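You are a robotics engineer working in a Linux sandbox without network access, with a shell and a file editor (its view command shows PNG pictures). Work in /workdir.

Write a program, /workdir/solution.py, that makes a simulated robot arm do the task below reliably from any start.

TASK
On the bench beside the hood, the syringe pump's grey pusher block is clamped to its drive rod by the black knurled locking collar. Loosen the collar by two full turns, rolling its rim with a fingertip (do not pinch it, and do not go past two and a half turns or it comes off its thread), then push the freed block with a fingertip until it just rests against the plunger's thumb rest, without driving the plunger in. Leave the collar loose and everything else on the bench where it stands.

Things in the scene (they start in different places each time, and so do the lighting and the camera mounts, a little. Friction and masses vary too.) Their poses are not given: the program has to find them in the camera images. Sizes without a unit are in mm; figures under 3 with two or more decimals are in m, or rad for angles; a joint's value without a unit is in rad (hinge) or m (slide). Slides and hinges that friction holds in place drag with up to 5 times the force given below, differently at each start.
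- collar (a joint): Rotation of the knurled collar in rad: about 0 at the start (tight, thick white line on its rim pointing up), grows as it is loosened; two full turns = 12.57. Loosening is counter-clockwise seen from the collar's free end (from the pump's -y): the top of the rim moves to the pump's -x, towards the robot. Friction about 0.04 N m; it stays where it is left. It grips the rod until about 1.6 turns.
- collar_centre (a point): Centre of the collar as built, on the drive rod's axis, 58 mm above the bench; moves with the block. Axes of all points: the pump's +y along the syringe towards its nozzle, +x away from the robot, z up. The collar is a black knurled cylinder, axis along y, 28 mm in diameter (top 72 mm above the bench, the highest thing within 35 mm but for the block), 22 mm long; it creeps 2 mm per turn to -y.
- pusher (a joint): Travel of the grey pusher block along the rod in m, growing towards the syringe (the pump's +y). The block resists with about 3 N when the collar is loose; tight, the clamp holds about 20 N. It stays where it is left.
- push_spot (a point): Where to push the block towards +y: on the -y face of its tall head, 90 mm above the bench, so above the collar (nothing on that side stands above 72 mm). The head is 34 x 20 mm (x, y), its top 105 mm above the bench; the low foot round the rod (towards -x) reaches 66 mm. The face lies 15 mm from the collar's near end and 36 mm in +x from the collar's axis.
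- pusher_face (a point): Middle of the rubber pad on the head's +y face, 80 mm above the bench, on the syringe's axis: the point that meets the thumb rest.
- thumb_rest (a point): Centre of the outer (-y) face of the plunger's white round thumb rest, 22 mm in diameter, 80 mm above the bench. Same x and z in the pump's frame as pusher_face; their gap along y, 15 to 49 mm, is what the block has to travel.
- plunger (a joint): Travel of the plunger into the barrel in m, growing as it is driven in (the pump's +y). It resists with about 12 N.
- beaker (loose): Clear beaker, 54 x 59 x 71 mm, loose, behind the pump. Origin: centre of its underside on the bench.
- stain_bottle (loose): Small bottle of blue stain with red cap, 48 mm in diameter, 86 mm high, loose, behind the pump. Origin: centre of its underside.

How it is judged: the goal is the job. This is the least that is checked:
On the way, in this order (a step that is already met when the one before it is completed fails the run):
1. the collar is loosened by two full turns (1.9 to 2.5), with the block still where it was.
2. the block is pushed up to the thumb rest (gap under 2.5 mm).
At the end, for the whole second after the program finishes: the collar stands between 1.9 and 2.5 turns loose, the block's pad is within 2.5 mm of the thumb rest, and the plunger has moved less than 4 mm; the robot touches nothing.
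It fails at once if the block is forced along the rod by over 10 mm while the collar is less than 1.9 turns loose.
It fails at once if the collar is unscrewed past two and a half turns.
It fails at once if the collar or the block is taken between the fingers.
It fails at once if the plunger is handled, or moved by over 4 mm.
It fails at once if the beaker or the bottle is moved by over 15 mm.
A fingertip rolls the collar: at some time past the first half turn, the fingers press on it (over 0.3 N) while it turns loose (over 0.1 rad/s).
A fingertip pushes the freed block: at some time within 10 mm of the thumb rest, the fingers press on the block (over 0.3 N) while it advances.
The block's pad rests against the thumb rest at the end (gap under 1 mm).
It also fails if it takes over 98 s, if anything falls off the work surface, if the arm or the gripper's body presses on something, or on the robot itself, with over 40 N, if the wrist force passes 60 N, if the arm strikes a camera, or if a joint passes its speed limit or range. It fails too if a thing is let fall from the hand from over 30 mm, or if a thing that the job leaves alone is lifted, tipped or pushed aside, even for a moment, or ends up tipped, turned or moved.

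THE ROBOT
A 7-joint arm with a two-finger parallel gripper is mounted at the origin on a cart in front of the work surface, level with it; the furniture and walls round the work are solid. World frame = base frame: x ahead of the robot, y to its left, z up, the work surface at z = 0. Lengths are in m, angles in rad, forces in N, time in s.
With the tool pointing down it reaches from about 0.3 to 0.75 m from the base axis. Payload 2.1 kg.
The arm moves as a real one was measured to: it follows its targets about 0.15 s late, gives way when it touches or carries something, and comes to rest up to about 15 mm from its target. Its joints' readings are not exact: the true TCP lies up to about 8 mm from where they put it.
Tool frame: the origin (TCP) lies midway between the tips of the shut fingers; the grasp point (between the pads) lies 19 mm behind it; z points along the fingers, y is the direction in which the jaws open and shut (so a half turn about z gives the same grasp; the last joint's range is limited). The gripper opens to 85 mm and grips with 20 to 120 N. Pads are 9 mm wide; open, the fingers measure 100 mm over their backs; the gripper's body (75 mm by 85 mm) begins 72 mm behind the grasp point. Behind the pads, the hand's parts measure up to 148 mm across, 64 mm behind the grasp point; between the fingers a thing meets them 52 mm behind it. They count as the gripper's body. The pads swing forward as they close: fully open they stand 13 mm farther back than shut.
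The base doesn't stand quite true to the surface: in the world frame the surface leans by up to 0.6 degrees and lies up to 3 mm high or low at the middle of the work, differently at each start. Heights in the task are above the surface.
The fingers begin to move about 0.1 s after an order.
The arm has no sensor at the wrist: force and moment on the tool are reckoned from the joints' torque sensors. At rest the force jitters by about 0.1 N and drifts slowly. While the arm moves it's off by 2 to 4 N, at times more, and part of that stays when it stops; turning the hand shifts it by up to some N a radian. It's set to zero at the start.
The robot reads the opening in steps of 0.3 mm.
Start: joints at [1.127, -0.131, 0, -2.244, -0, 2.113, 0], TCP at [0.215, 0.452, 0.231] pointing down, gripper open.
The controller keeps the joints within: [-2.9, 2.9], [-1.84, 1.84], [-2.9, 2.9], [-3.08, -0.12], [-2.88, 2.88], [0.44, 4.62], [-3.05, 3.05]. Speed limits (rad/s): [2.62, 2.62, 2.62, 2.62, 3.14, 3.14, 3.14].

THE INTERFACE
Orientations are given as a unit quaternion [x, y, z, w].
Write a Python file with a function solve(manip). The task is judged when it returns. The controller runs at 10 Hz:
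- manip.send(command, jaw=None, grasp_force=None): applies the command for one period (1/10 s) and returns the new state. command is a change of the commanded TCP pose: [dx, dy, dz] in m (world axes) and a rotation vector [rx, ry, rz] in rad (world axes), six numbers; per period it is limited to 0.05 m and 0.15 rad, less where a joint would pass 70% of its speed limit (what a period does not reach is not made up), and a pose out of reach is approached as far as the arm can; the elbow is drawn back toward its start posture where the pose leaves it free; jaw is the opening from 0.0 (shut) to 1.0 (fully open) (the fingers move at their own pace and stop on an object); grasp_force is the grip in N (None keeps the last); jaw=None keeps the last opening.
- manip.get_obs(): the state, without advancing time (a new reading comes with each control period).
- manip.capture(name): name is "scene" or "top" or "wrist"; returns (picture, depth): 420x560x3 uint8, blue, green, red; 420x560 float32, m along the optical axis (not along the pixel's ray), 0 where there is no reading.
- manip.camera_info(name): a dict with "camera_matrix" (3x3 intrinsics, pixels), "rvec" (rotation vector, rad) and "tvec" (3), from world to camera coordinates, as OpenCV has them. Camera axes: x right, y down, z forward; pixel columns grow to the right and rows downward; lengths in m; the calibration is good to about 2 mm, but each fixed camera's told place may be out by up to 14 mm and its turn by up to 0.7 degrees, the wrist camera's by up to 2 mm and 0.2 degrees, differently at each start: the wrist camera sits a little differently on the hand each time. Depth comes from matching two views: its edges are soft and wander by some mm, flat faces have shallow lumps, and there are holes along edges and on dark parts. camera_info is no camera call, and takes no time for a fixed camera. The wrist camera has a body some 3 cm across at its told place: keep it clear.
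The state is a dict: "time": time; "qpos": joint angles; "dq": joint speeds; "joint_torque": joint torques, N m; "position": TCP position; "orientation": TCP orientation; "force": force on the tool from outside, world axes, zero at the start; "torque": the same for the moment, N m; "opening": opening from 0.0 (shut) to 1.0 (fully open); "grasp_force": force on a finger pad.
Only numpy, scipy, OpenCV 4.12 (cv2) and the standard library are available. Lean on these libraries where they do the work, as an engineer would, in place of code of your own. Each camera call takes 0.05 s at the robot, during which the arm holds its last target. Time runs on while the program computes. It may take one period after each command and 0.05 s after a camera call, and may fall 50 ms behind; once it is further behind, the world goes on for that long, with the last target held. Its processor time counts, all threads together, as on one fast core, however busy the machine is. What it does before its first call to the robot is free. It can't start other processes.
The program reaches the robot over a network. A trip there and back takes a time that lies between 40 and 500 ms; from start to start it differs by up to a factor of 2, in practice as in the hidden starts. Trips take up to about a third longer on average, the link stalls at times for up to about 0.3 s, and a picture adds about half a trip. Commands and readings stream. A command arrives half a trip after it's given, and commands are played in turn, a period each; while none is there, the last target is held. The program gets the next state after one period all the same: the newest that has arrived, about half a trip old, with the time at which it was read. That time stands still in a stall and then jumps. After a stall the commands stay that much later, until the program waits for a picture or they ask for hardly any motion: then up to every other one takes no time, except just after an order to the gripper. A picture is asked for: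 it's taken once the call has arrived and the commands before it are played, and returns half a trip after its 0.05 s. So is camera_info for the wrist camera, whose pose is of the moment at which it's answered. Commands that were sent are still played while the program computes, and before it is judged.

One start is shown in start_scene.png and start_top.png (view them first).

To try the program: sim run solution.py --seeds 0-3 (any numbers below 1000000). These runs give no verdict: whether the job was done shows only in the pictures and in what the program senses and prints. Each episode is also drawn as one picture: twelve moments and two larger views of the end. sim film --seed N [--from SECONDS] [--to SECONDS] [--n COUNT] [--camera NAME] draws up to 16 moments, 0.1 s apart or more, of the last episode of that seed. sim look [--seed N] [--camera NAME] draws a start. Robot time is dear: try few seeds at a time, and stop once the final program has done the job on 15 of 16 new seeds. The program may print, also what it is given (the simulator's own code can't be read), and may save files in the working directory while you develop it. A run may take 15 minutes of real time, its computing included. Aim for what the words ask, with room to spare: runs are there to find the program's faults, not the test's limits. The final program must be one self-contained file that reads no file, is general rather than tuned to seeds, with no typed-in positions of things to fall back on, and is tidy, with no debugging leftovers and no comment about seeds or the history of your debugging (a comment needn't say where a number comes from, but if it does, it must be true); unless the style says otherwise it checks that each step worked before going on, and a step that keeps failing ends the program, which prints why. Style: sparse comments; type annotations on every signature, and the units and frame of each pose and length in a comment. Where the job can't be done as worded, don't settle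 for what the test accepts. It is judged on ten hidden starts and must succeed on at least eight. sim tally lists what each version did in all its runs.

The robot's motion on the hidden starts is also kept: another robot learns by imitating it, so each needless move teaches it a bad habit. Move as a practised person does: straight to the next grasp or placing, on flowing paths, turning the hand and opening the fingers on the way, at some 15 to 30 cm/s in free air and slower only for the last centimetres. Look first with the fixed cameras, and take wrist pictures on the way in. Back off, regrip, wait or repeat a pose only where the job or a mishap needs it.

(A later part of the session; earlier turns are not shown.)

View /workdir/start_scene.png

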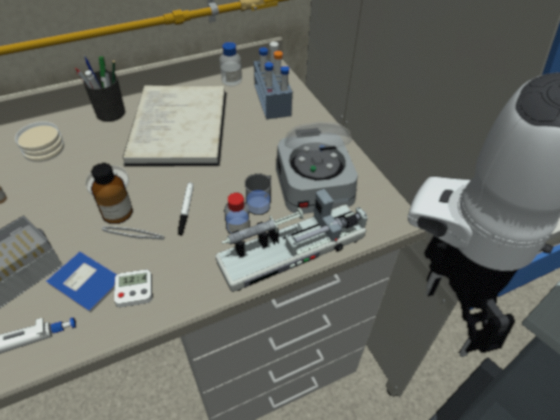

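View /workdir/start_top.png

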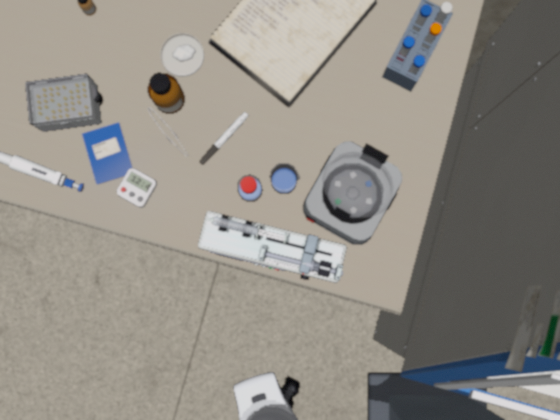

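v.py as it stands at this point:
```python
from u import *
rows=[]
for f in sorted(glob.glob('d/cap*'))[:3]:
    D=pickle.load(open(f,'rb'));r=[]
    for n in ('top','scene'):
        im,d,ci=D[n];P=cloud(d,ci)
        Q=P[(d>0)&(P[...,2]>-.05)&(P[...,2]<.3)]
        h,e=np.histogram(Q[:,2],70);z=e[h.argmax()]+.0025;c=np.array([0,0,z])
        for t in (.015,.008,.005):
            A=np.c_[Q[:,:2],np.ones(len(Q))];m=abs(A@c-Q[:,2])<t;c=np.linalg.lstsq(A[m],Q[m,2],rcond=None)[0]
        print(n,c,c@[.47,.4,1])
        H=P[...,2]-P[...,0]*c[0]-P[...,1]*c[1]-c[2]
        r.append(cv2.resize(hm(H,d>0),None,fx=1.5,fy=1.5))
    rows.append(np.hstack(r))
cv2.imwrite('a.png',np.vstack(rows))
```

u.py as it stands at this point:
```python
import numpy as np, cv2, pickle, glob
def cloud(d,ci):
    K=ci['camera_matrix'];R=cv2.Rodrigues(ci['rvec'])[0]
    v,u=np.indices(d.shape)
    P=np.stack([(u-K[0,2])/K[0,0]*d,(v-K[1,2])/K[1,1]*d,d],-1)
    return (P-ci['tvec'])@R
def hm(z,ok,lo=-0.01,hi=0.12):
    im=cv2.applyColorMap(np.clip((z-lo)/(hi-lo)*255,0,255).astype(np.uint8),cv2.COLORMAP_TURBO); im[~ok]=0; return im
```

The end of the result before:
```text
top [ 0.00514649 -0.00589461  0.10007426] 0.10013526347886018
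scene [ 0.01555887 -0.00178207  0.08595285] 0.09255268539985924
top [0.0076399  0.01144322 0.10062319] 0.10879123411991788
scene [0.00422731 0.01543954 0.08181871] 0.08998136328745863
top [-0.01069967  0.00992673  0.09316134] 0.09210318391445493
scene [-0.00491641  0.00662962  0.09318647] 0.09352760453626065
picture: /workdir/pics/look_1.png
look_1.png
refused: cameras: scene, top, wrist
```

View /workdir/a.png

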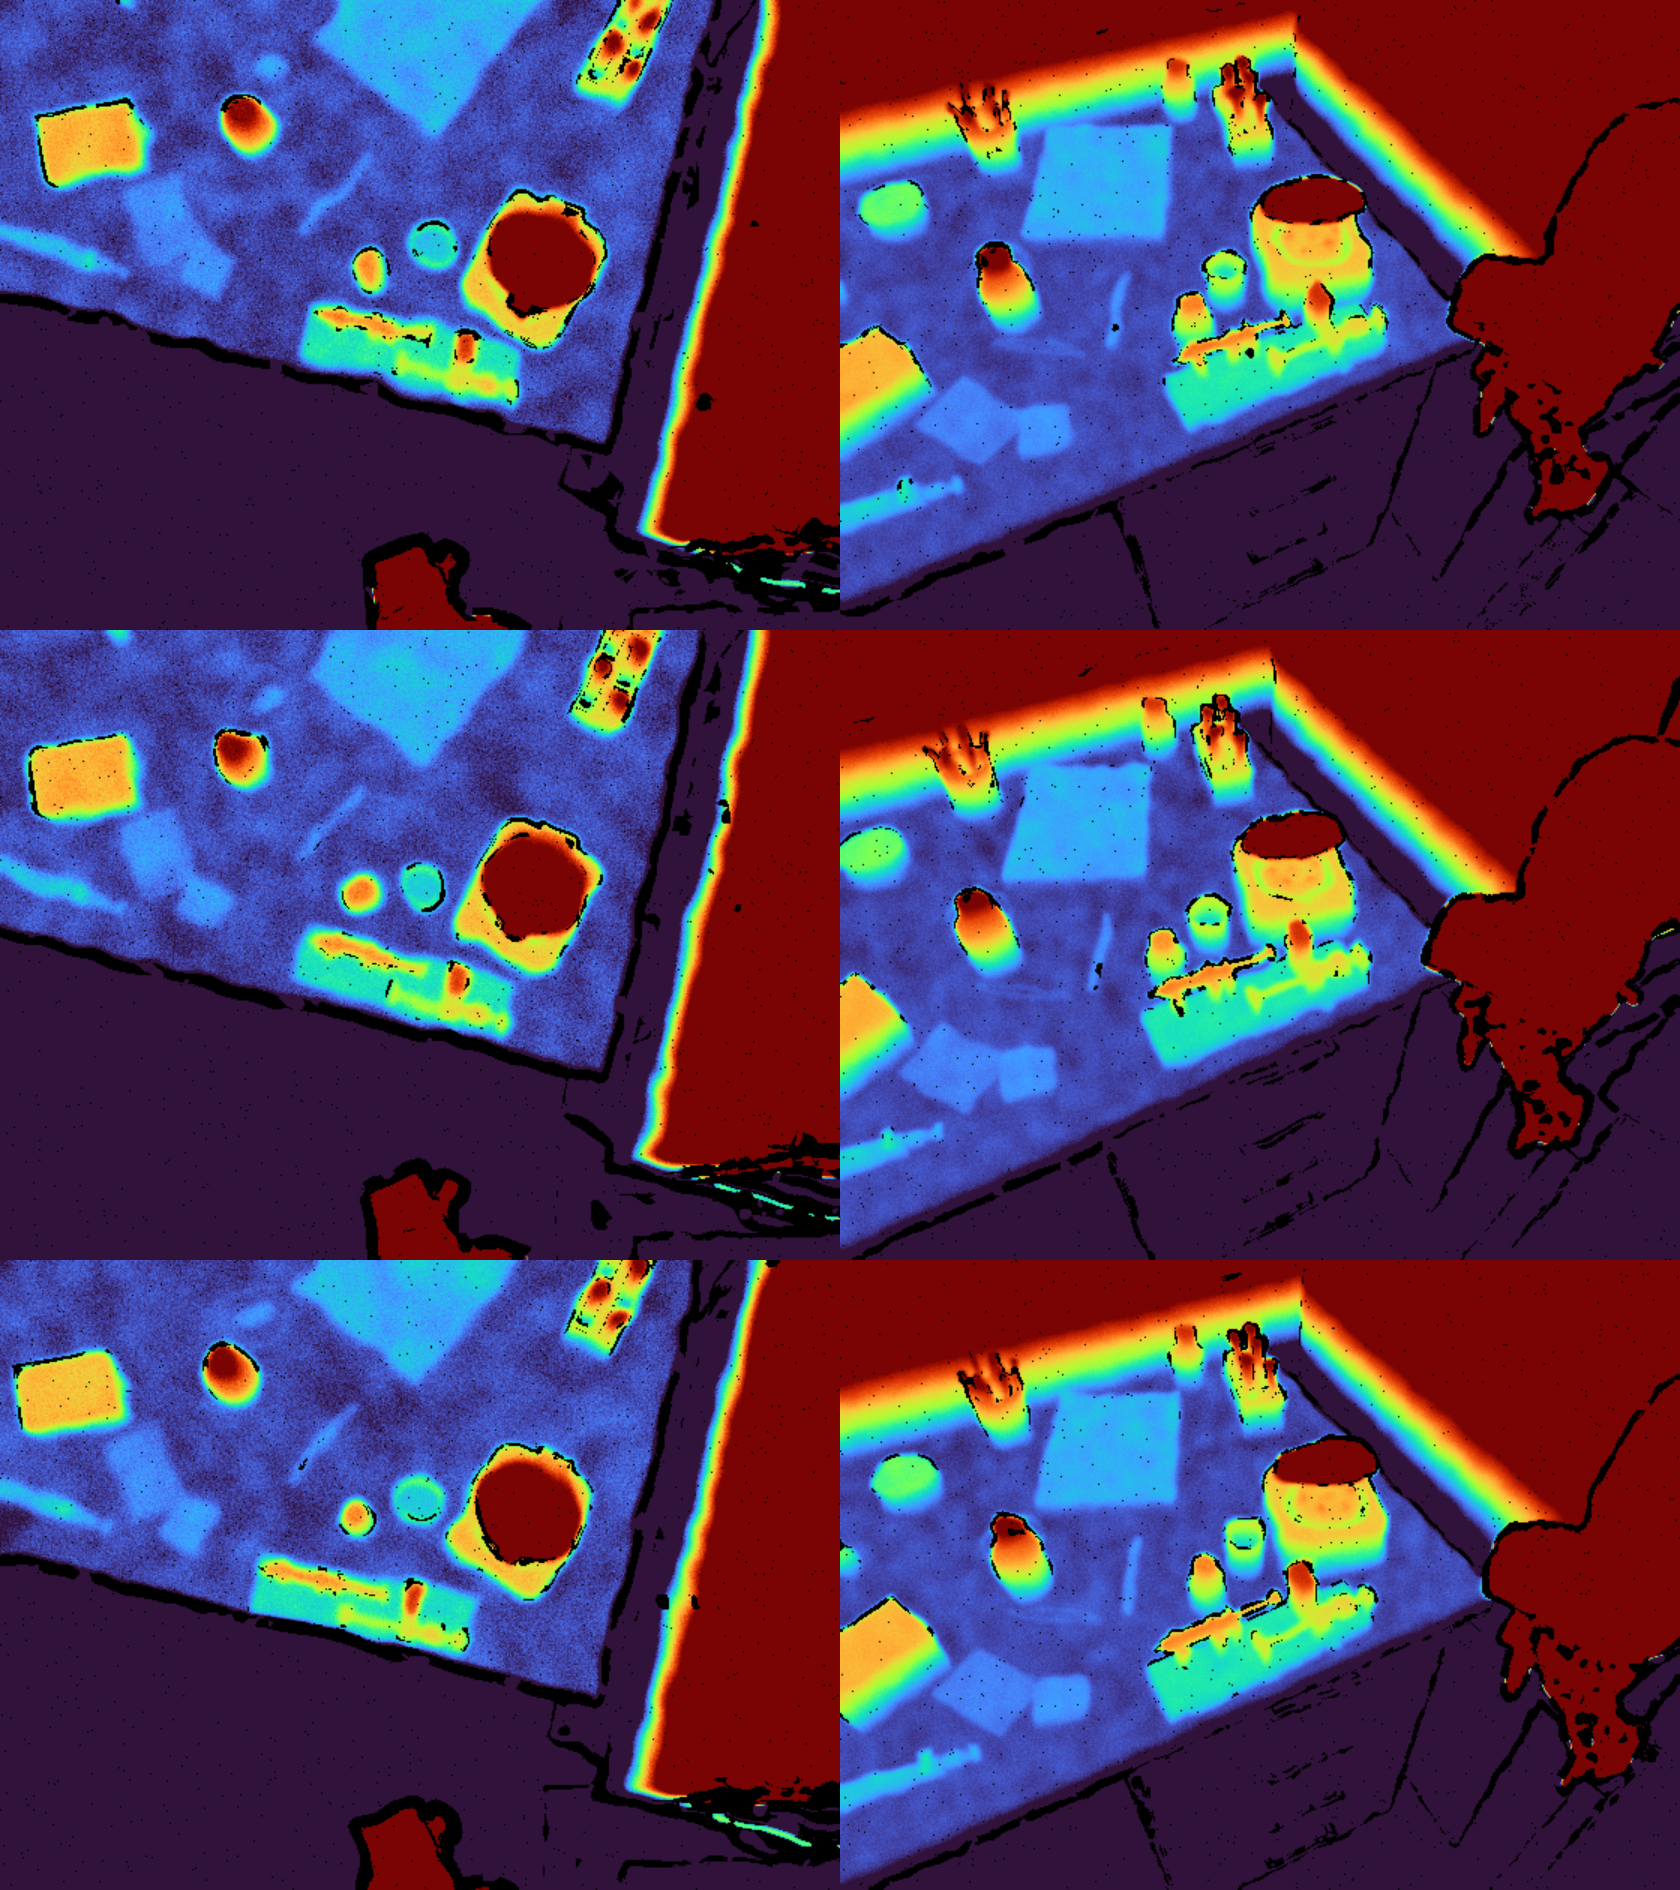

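```bash
cd /workdir; cat > base.py <<'E'
import numpy as np, cv2, pickle, time
from scipy import ndimage
from scipy.spatial.transform import Rotation as Ro
def cloud(d,ci):
    K=ci['camera_matrix'];R=cv2.Rodrigues(ci['rvec'])[0]
    v,u=np.indices(d.shape)
    P=np.stack([(u-K[0,2])/K[0,0]*d,(v-K[1,2])/K[1,1]*d,d],-1)
    return (P-ci['tvec'])@R
def coarse(im,d,ci):
    P=cloud(d,ci)[d>0]
    P=P[(P[:,2]>-.05)&(P[:,2]<.3)&(np.hypot(P[:,0],P[:,1])<1.0)]
    h,e=np.histogram(P[:,2],70);z=e[h.argmax()]+.0025
    z=np.median(P[abs(P[:,2]-z)<.012,2])
    s=.004;lo=P[:,:2].min(0)-.2
    ij=np.round((P[:,:2]-lo)/s).astype(int);sh=ij.max(0)+50
    H=np.zeros(sh,np.float32);H[ij[:,0],ij[:,1]]=np.clip(P[:,2]-z,0,.12)
    g=(np.arange(81)-40)*s;X,Y=np.meshgrid(g,g,indexing='ij');best=(9e9,)
    for a in np.radians(np.arange(-45,46,2)):
        x=X*np.cos(a)+Y*np.sin(a);y=-X*np.sin(a)+Y*np.cos(a)
        ins=(abs(x)<.04)&(abs(y)<.14);ring=(abs(x)<.055)&(abs(y)<.155)&~ins
        T=(ins/ins.sum()-ring/ring.sum()).astype(np.float32)
        r=cv2.matchTemplate(np.minimum(H,.035),T,cv2.TM_CCORR)
        _,m,_,l=cv2.minMaxLoc(r)
        if -m<best[0]:best=(-m,a,lo+(np.array(l[::-1])+40)*s)
    m,a,c=best;R=Ro.from_euler('z',a).as_matrix()
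    L=(P-[*c,z])@R
    k=(abs(L[:,0])<.042)&(L[:,1]<-.02)&(L[:,1]>-.14)
    L=L[k];hd=np.median(L[np.argsort(-L[:,2])[:80]],0)
    print(m,np.degrees(a),c,z,hd)
    return np.array([*c,z])+R@[hd[0]-.036,hd[1]-.036,.058],a
E
cat > v.py <<'E'
from base import *
import glob
for f in sorted(glob.glob('d/cap*')):
    D=pickle.load(open(f,'rb'));t=time.process_time();print(coarse(*D['top']),time.process_time()-t)
E
python3 v.py
cat base.py > p1.py; cat >> p1.py <<'E'
def solve(manip):
    o=manip.get_obs();S={'p':o['position'].copy(),'R':Ro.from_quat(o['orientation'])};log=[]
    def go(p,R,n):
        p0=S['p'].copy();rv=(R*S['R'].inv()).as_rotvec();t=np.linspace(0,1,n+1);s=np.diff(3*t*t-2*t**3)
        for k in list(s)+[0]*6:
            o=manip.send(np.r_[(p-p0)*k,rv*k],jaw=0.);S['p']=S['p']+(p-p0)*k;log.append((S['p'].copy(),o))
        S['R']=R;print((o['position']-p)*1e3,o['force'],o['qpos'])
    c,a=coarse(*manip.capture('top'),manip.camera_info('top'))
    out=[]
    for yaw,h,n in((90,.09,18),(90,.04,6),(0,.04,15),(-90,.04,15)):
        go(c+[0,0,h],Ro.from_euler('xz',[np.pi,a+np.radians(yaw)]),n)
        out.append((*manip.capture('wrist'),manip.camera_info('wrist'),manip.get_obs(),manip.capture('scene')[0]))
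    pickle.dump((c,a,out,log),open("d/p1.pk","wb"))
E
sim run p1.py --seeds 0
cat > v.py <<'E'
from u import *
c,a,out,log=pickle.load(open('d/p1.pk','rb'))
cv2.imwrite('a.png',np.vstack([np.hstack([im,hm(cloud(d,ci)[...,2]-c[2]+.058,d>0),s]) for im,d,ci,o,s in out]))
cv2.imwrite('b.png',np.vstack([np.hstack([cv2.resize(o[0][100:340,140:400],None,fx=3.5,fy=3.5,interpolation=cv2.INTER_CUBIC) for o in out[i:i+2]]) for i in (0,2)]))
E
python3 v.py
```

View /workdir/a.png

View /workdir/b.png

```text
-0.024516882374882698 -14.999999999999998 [0.50612304 0.45481153] 0.10143308707058576 [ 0.02098015 -0.06577769  0.09986837]
(array([0.46527297, 0.36038926, 0.15943309]), np.float64(-0.2617993877991494)) 0.24037295199999997
-0.026078999042510986 -17.0 [0.5205054  0.47404777] 0.11063721881265501 [ 0.01392686 -0.06810528  0.09763265]
(array([0.46895931, 0.38094495, 0.16863722]), np.float64(-0.29670597283903605)) 0.06821265600000004
-0.026808366179466248 -13.0 [0.50413428 0.52671198] 0.08956381628362009 [ 0.01514251 -0.06253768  0.10290926]
(array([0.46164521, 0.43539173, 0.14756382]), np.float64(-0.22689280275926285)) 0.0670929360000001
-0.025296255946159363 -17.0 [0.51739588 0.46815251] 0.09821731899274269 [ 0.0165512  -0.07268582  0.10300925]
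(array([0.46702024, 0.36990203, 0.15621732]), np.float64(-0.29670597283903605)) 0.0650011949999999
-0.02621934935450554 -19.0 [0.50285721 0.48864882] 0.09356583433181642 [ 0.01993398 -0.06056816  0.10145592]
(array([0.45622697, 0.40257241, 0.15156583]), np.float64(-0.33161255787892263)) 0.06895556600000008
-0.026832543313503265 -17.0 [0.51482357 0.50391562] 0.09309921650235504 [ 0.01069508 -0.06315754  0.09875991]
(array([0.4616335 , 0.41648924, 0.15109922]), np.float64(-0.29670597283903605)) 0.06553246499999998
seed 0: ran (11.44 s, 0.1 s of it while the program computed)
  peaks (forces smoothed over 0.04 s; joint_speed as a share of its limit): {'wrist_N': 1.03, 'joint_speed': 0.47}
  printed:
    -0.025740304961800575 -17.0 [0.51713454 0.46831136] 0.09789038840553103 [ 0.01740691 -0.07274286  0.09987054]
    [ 2.34602018  0.07972575 -2.09109243] [-1.03322924  0.44332733 -1.53527297] [ 0.83614528  0.12943821 -0.17078638 -1.9014369   0.00882746  2.05278698
     -0.60102041]
    [-0.66093868 -2.85630752 -2.4325011 ] [-1.73422588  1.67340239 -1.11037377] [ 0.77796197  0.1959797  -0.11207027 -1.93462357  0.0088294   2.11051507
     -0.60101894]
    [ 0.47234249 -3.53261824 -2.1691956 ] [ 1.90975937 -2.4473589  -0.86421017] [ 0.78668363  0.19598181 -0.12260571 -1.93462206  0.00887429  2.11198398
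      0.91510813]
    [ 0.62472889 -3.64106799 -1.9596169 ] [-1.55416699 -8.91688017 -0.06063106] [ 0.80049009  0.19598175 -0.13712636 -1.93462298  0.01110879  2.1119883
      2.46901246]
seed 0 drawn, picture: /workdir/pics/film_7_0.png
1 run
```

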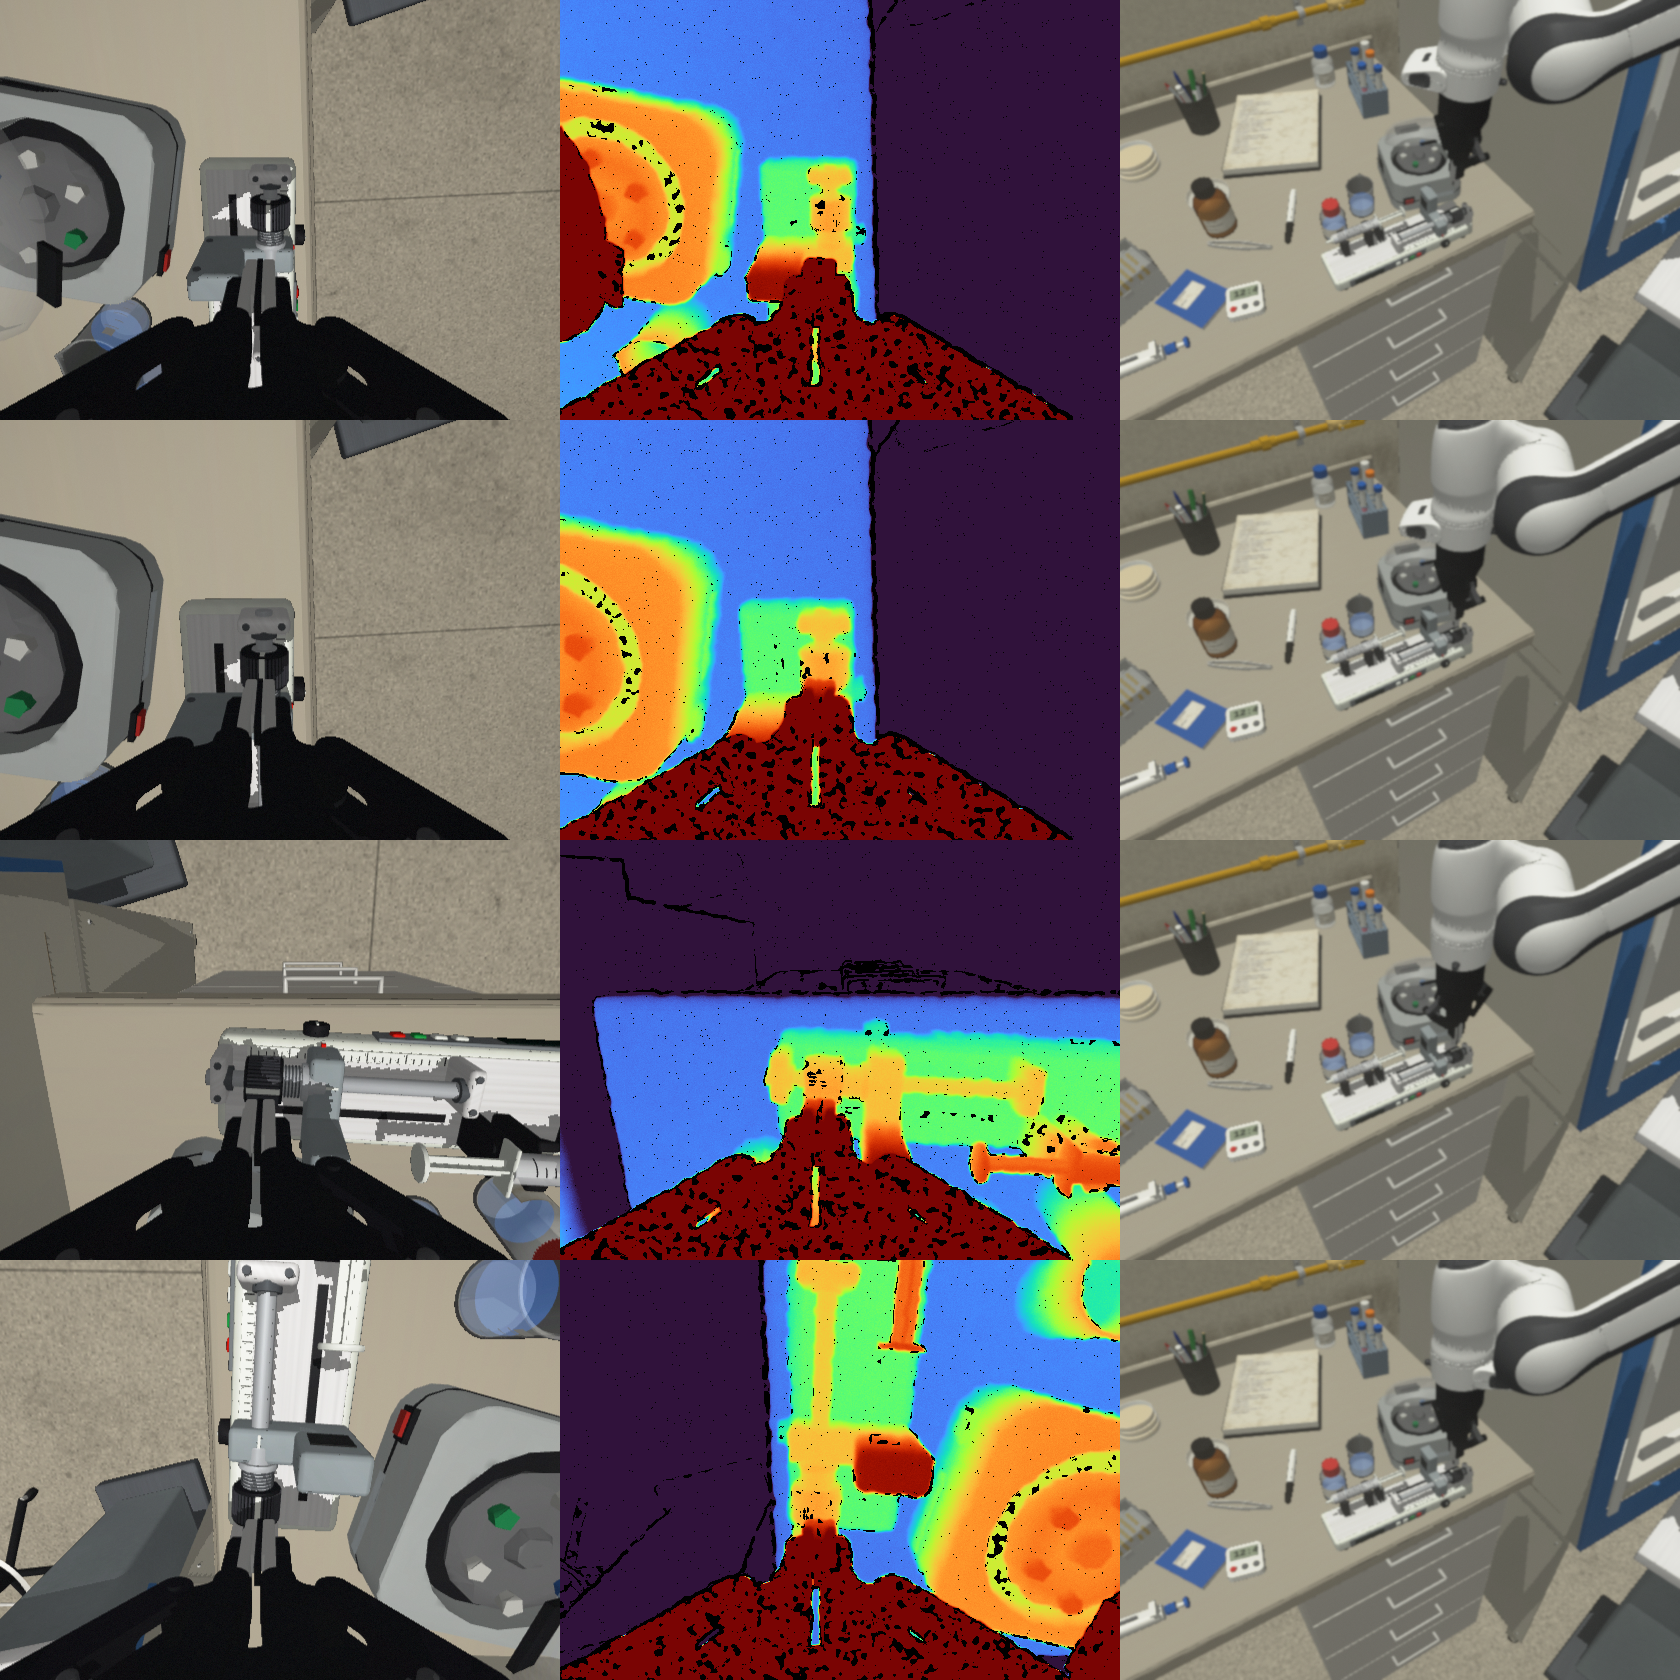

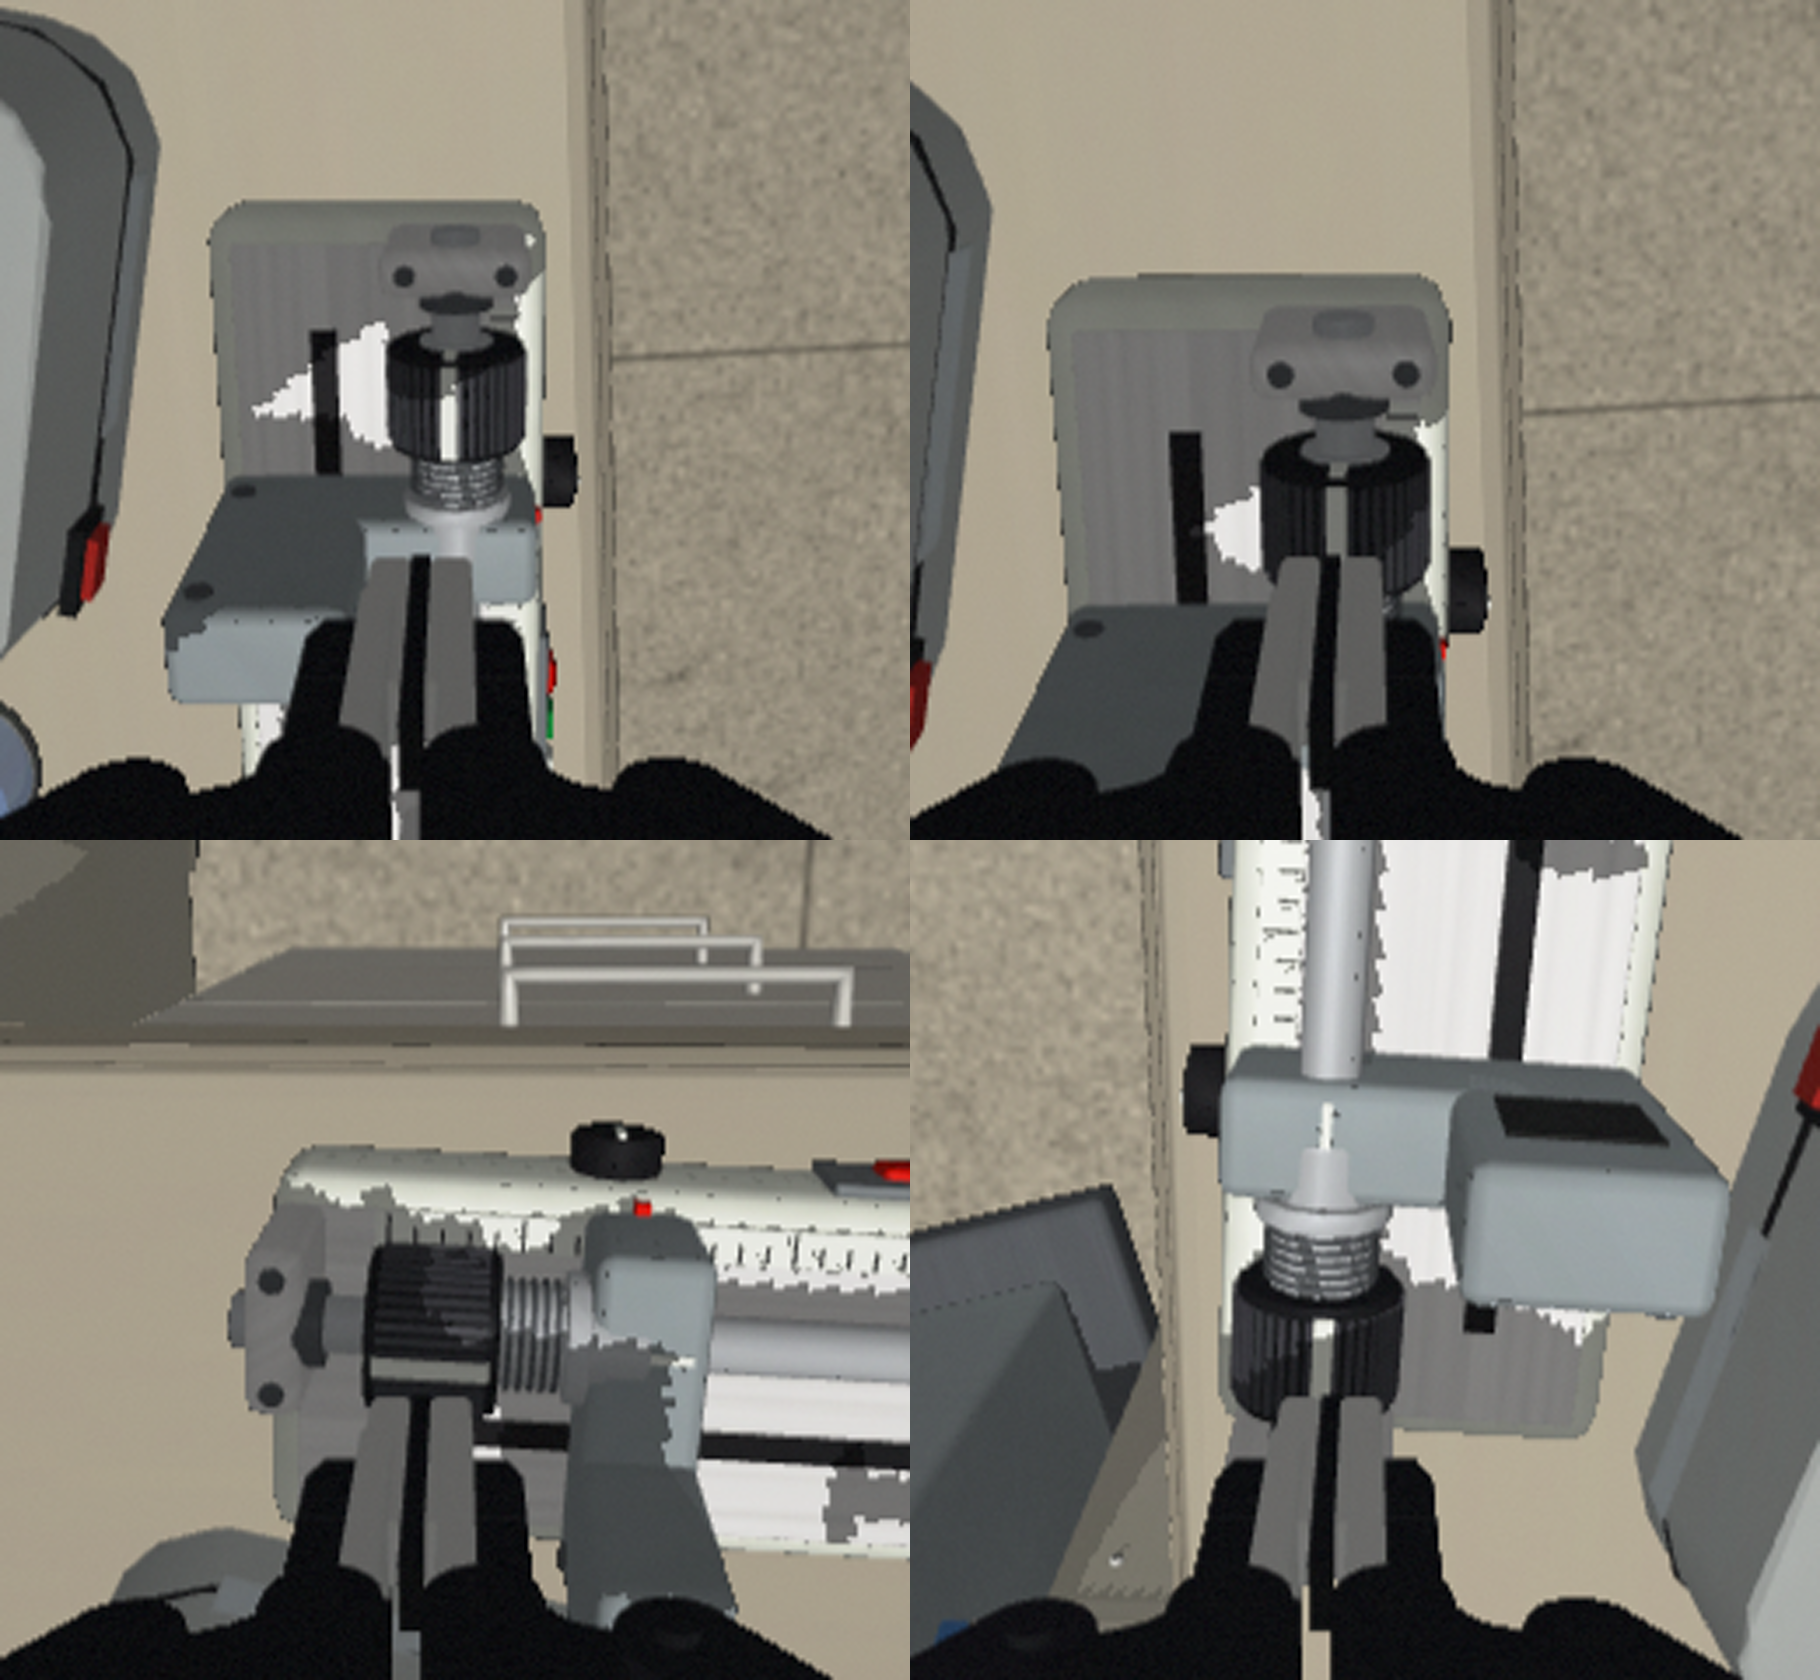

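```bash
cd /workdir; cat > v.py <<'E'
from u import *
from scipy.spatial.transform import Rotation as Ro
np.set_printoptions(precision=1,suppress=True,linewidth=200)
c,a,out,log=pickle.load(open('d/p1.pk','rb'))
R=Ro.from_euler('z',a).as_matrix();ims=[]
for im,d,ci,o,s in out:
    L=(cloud(d,ci)-c+[0,0,.058])@R*1e3
    m=(d>0)&(abs(L[...,2])<8)&(np.hypot(L[...,0],L[...,1])<200);Q=L[m]
    for t in (3,2,1.5):
        A=np.c_[Q[:,:2],np.ones(len(Q))];k=np.linalg.lstsq(A,Q[:,2],rcond=None)[0];Q=Q[abs(A@k-Q[:,2])<t]
    L[...,2]-=L[...,0]*k[0]+L[...,1]*k[1]+k[2]
    Q=L[d>0];h=Q[(abs(Q[:,2]-105)<3)&(abs(Q[:,0]-40)<22)&(abs(Q[:,1]-36)<20)]
    print(k*[1e3,1e3,1],'head',len(h),np.percentile(h,[2,50,98],axis=0).T.ravel() if len(h) else 0,'deck',np.median(Q[(abs(Q[:,0]-30)<12)&(abs(Q[:,1]-30)<70)&(abs(Q[:,2]-38)<8),2]))
    top=np.zeros((900,600,3),np.uint8);side=np.zeros((900,500,3),np.uint8);C=im[d>0]
    for i in np.argsort(Q[:,2]):
        x,y,z=Q[i]
        if -40<x<110 and -60<y<165 and -5<z<125:
            cv2.circle(top,(int((x+40)*4),int((165-y)*4)),2,C[i].tolist(),-1)
            if x<55: cv2.circle(side,(int(z*4),int((165-y)*4)),0,(0,255,0) if x<17 else (255,255,255),-1)
    ims.append(np.hstack([top,side]))
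T=Ro.from_quat(o['orientation']).as_matrix();F=(cloud(d,ci)-o['position'])@T*1e3
for v in range(256,320,5):print(v,F[v,250],F[v,268],F[v,236],F[v,284])
print(cv2.projectPoints(o['position']+np.array([[-.0045,0,0],[-.0045,.0075,0],[-.0045,-.0075,0],[-.0045,0,-.0375]])@T.T,ci['rvec'],ci['tvec'],ci['camera_matrix'],None)[0].reshape(-1,2))
for p,o in log[:36]:print(round(o['time'],2),p*1e3,(o['position']-p)*1e3,o['force'],round(o['opening'],2))
cv2.imwrite('a.png',np.vstack(ims[2:]))
E
python3 v.py
```

View /workdir/a.png

```text
[11.9  0.8  7.5] head 924 [ 21.1  36.5  49.   23.3  28.8  42.2 102.4 106.9 107.9] deck 37.22846717502599
[11.1  1.3  7.5] head 28 [ 22.5  29.9  44.3  16.3  19.3  22.  102.6 104.  107.3] deck 36.94920712580824
[38.4 -3.9  6.8] head 211 [ 18.1  19.4  24.9  22.8  28.4  42.2 102.3 104.3 107.8] deck 37.48700078059461
[15.7  1.4  7.4] head 2800 [ 18.9  34.2  49.4  23.2  33.2  41.2 102.8 106.8 107.9] deck 37.334155342380356
256 [ -82.4   -7.  -171.3] [ 4.1 -4.8 16.6] [ 6.  13.8 20.7] [ 20.1 -15.2  51.2]
261 [-3.1  4.  -5.1] [-2.3 -5.1 -3.5] [10.1 14.1 22.5] [ 23.9 -15.2  51.4]
266 [ -5.    3.4 -14.5] [ -5.1  -5.2 -14.8] [21.1 15.9 38.4] [ 28.9 -15.4  54.1]
271 [ -7.6   2.8 -24.8] [ -8.2  -5.3 -26. ] [21.  15.2 31.2] [ 49.1 -16.6  86.1]
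276 [ -7.7   2.5 -29.8] [ -7.2  -5.3 -28.8] [12.9 12.9  9.3] [ -82.4   -7.  -171.3]
281 [ -7.3   2.3 -33.4] [ -6.6  -5.4 -32.3] [ -5.2   8.7 -29.6] [ -5.3 -12.3 -29.8]
286 [ -7.    2.1 -37.1] [ -6.6  -5.4 -36.5] [ -6.    8.1 -35.5] [ -5.5 -12.2 -34.6]
291 [ -5.9   2.  -39.2] [ -7.   -5.4 -41.2] [ -5.    7.9 -37.7] [ -5.6 -12.  -38.8]
296 [ -3.6   2.  -39.3] [ -7.2  -5.5 -45.4] [ -4.7   7.6 -41.2] [ -5.6 -11.9 -42.8]
301 [ -0.6   2.2 -38.3] [ -6.4  -5.5 -47.8] [ -5.4   7.1 -46.2] [ -5.5 -11.8 -46.3]
306 [  1.    2.1 -39.6] [ -7.3  -5.6 -52.6] [ -6.7   6.6 -51.7] [ -5.8 -11.7 -50.4]
311 [  5.8   2.4 -35.8] [ -9.7  -5.6 -59.7] [-11.    5.5 -61.6] [-11.1 -11.2 -61.8]
316 [  2.2   1.8 -45. ] [ -9.7  -5.7 -62.7] [-11.    5.2 -64.6] [-10.6 -11.2 -64. ]
[[258.3 254.3]
 [243.8 254.3]
 [272.8 254.3]
 [255.1 291.7]]
0.35 [217.  450.9 230.6] [-2.3  0.7 -0.1] [-0.  -0.1  0.1] 1.0
0.45 [223.4 448.8 231. ] [-8.7  2.8 -0.5] [-0.  -0.3  0.1] 1.0
0.55 [233.4 445.5 231.6] [-18.7   6.1  -1.1] [-0.2 -0.5 -0.3] 0.9
0.65 [246.6 441.3 232.4] [-31.    9.9  -1.9] [-0.4  0.1  0.7] 0.73
0.75 [262.4 436.2 233.4] [-41.5  12.4  -2.9] [-1.1  1.7 -1.1] 0.55
0.85 [280.3 430.4 234.5] [-48.8  13.1  -3.8] [-0.4  0.4  0.1] 0.37
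0.96 [299.7 424.1 235.7] [-52.4  12.9  -3.7] [-0.8  0.6 -1.4] 0.18
1.05 [320.1 417.5 236.9] [-57.5  14.4  -3.4] [-1.   0.6 -1.2] 0.02
1.14 [341.1 410.7 238.2] [-61.8  16.2  -3.3] [-1.1  0.8 -1.3] 0.0
1.25 [362.1 403.9 239.5] [-61.3  16.6  -3.4] [-1.4 -0.7  0.4] 0.0
1.35 [382.6 397.3 240.7] [-60.6  17.   -3.6] [-1.6 -0.4 -0.7] 0.0
1.45 [402.  391.  241.9] [-58.   16.9  -3.7] [-0.8  0.2 -0.8] 0.0
1.55 [419.9 385.2 243. ] [-53.7  16.3  -3.7] [-1.6  0.7 -1.1] 0.0
1.65 [435.7 380.1 243.9] [-48.1  14.8  -3.6] [ 1.1  1.8 -2.1] 0.0
1.75 [448.8 375.8 244.7] [-41.6  12.3  -3.3] [-0.5  1.6 -2.5] 0.0
1.85 [458.9 372.6 245.4] [-33.7   9.3  -2.9] [-0.7  0.1 -0.7] 0.0
1.96 [465.3 370.5 245.8] [-23.3   5.5  -2.4] [-0.7  1.6 -1.1] 0.0
2.05 [467.6 369.8 245.9] [-14.1   2.6  -2.1] [-0.4  0.8 -1.5] 0.0
2.15 [467.6 369.8 245.9] [-4.7 -0.  -1.9] [-1.6  1.6 -2.4] 0.0
2.26 [467.6 369.8 245.9] [ 1.6 -1.5 -2. ] [-2.6  0.9 -0.9] 0.0
2.35 [467.6 369.8 245.9] [ 3.6 -1.7 -2.2] [-2.   0.6 -1.5] 0.0
2.45 [467.6 369.8 245.9] [ 3.3 -0.9 -2.2] [-2.4  1.2 -1.4] 0.0
2.56 [467.6 369.8 245.9] [ 2.5 -0.1 -2.1] [-1.6  0.5 -1.4] 0.0
2.65 [467.6 369.8 245.9] [ 2.3  0.1 -2.1] [-1.   0.4 -1.5] 0.0
3.28 [467.6 369.8 242.2] [2.4 0.1 1.5] [-0.8  0.3 -1.6] 0.0
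3.38 [467.6 369.8 232.9] [ 2.4  0.1 10.8] [-0.7  0.3 -1.6] 0.0
3.48 [467.6 369.8 220.9] [ 2.3  0.1 22.2] [-1.5  0.8 -0.3] 0.0
3.58 [467.6 369.8 208.9] [ 1.7 -0.4 30.2] [-2.1  1.3 -0.1] 0.0
3.67 [467.6 369.8 199.6] [-0.5 -2.4 29.7] [-2.2  1.4  0. ] 0.0
3.77 [467.6 369.8 195.9] [-2.2 -4.  20. ] [-1.4 -0.7 -0.4] 0.0
3.88 [467.6 369.8 195.9] [-2.  -4.2  7.6] [-1.9  0.4 -1.3] 0.0
3.97 [467.6 369.8 195.9] [-1.5 -3.9 -0. ] [-2.5  1.  -1.7] 0.0
4.08 [467.6 369.8 195.9] [-1.1 -3.5 -2.5] [-2.4  2.2 -0.7] 0.0
4.18 [467.6 369.8 195.9] [-0.6 -3.1 -2.4] [-1.9  2.  -0.5] 0.0
4.28 [467.6 369.8 195.9] [-0.6 -3.  -2.4] [-1.3  1.9 -0.3] 0.0
4.37 [467.6 369.8 195.9] [-0.7 -2.9 -2.4] [-1.7  1.7 -1.1] 0.0
```

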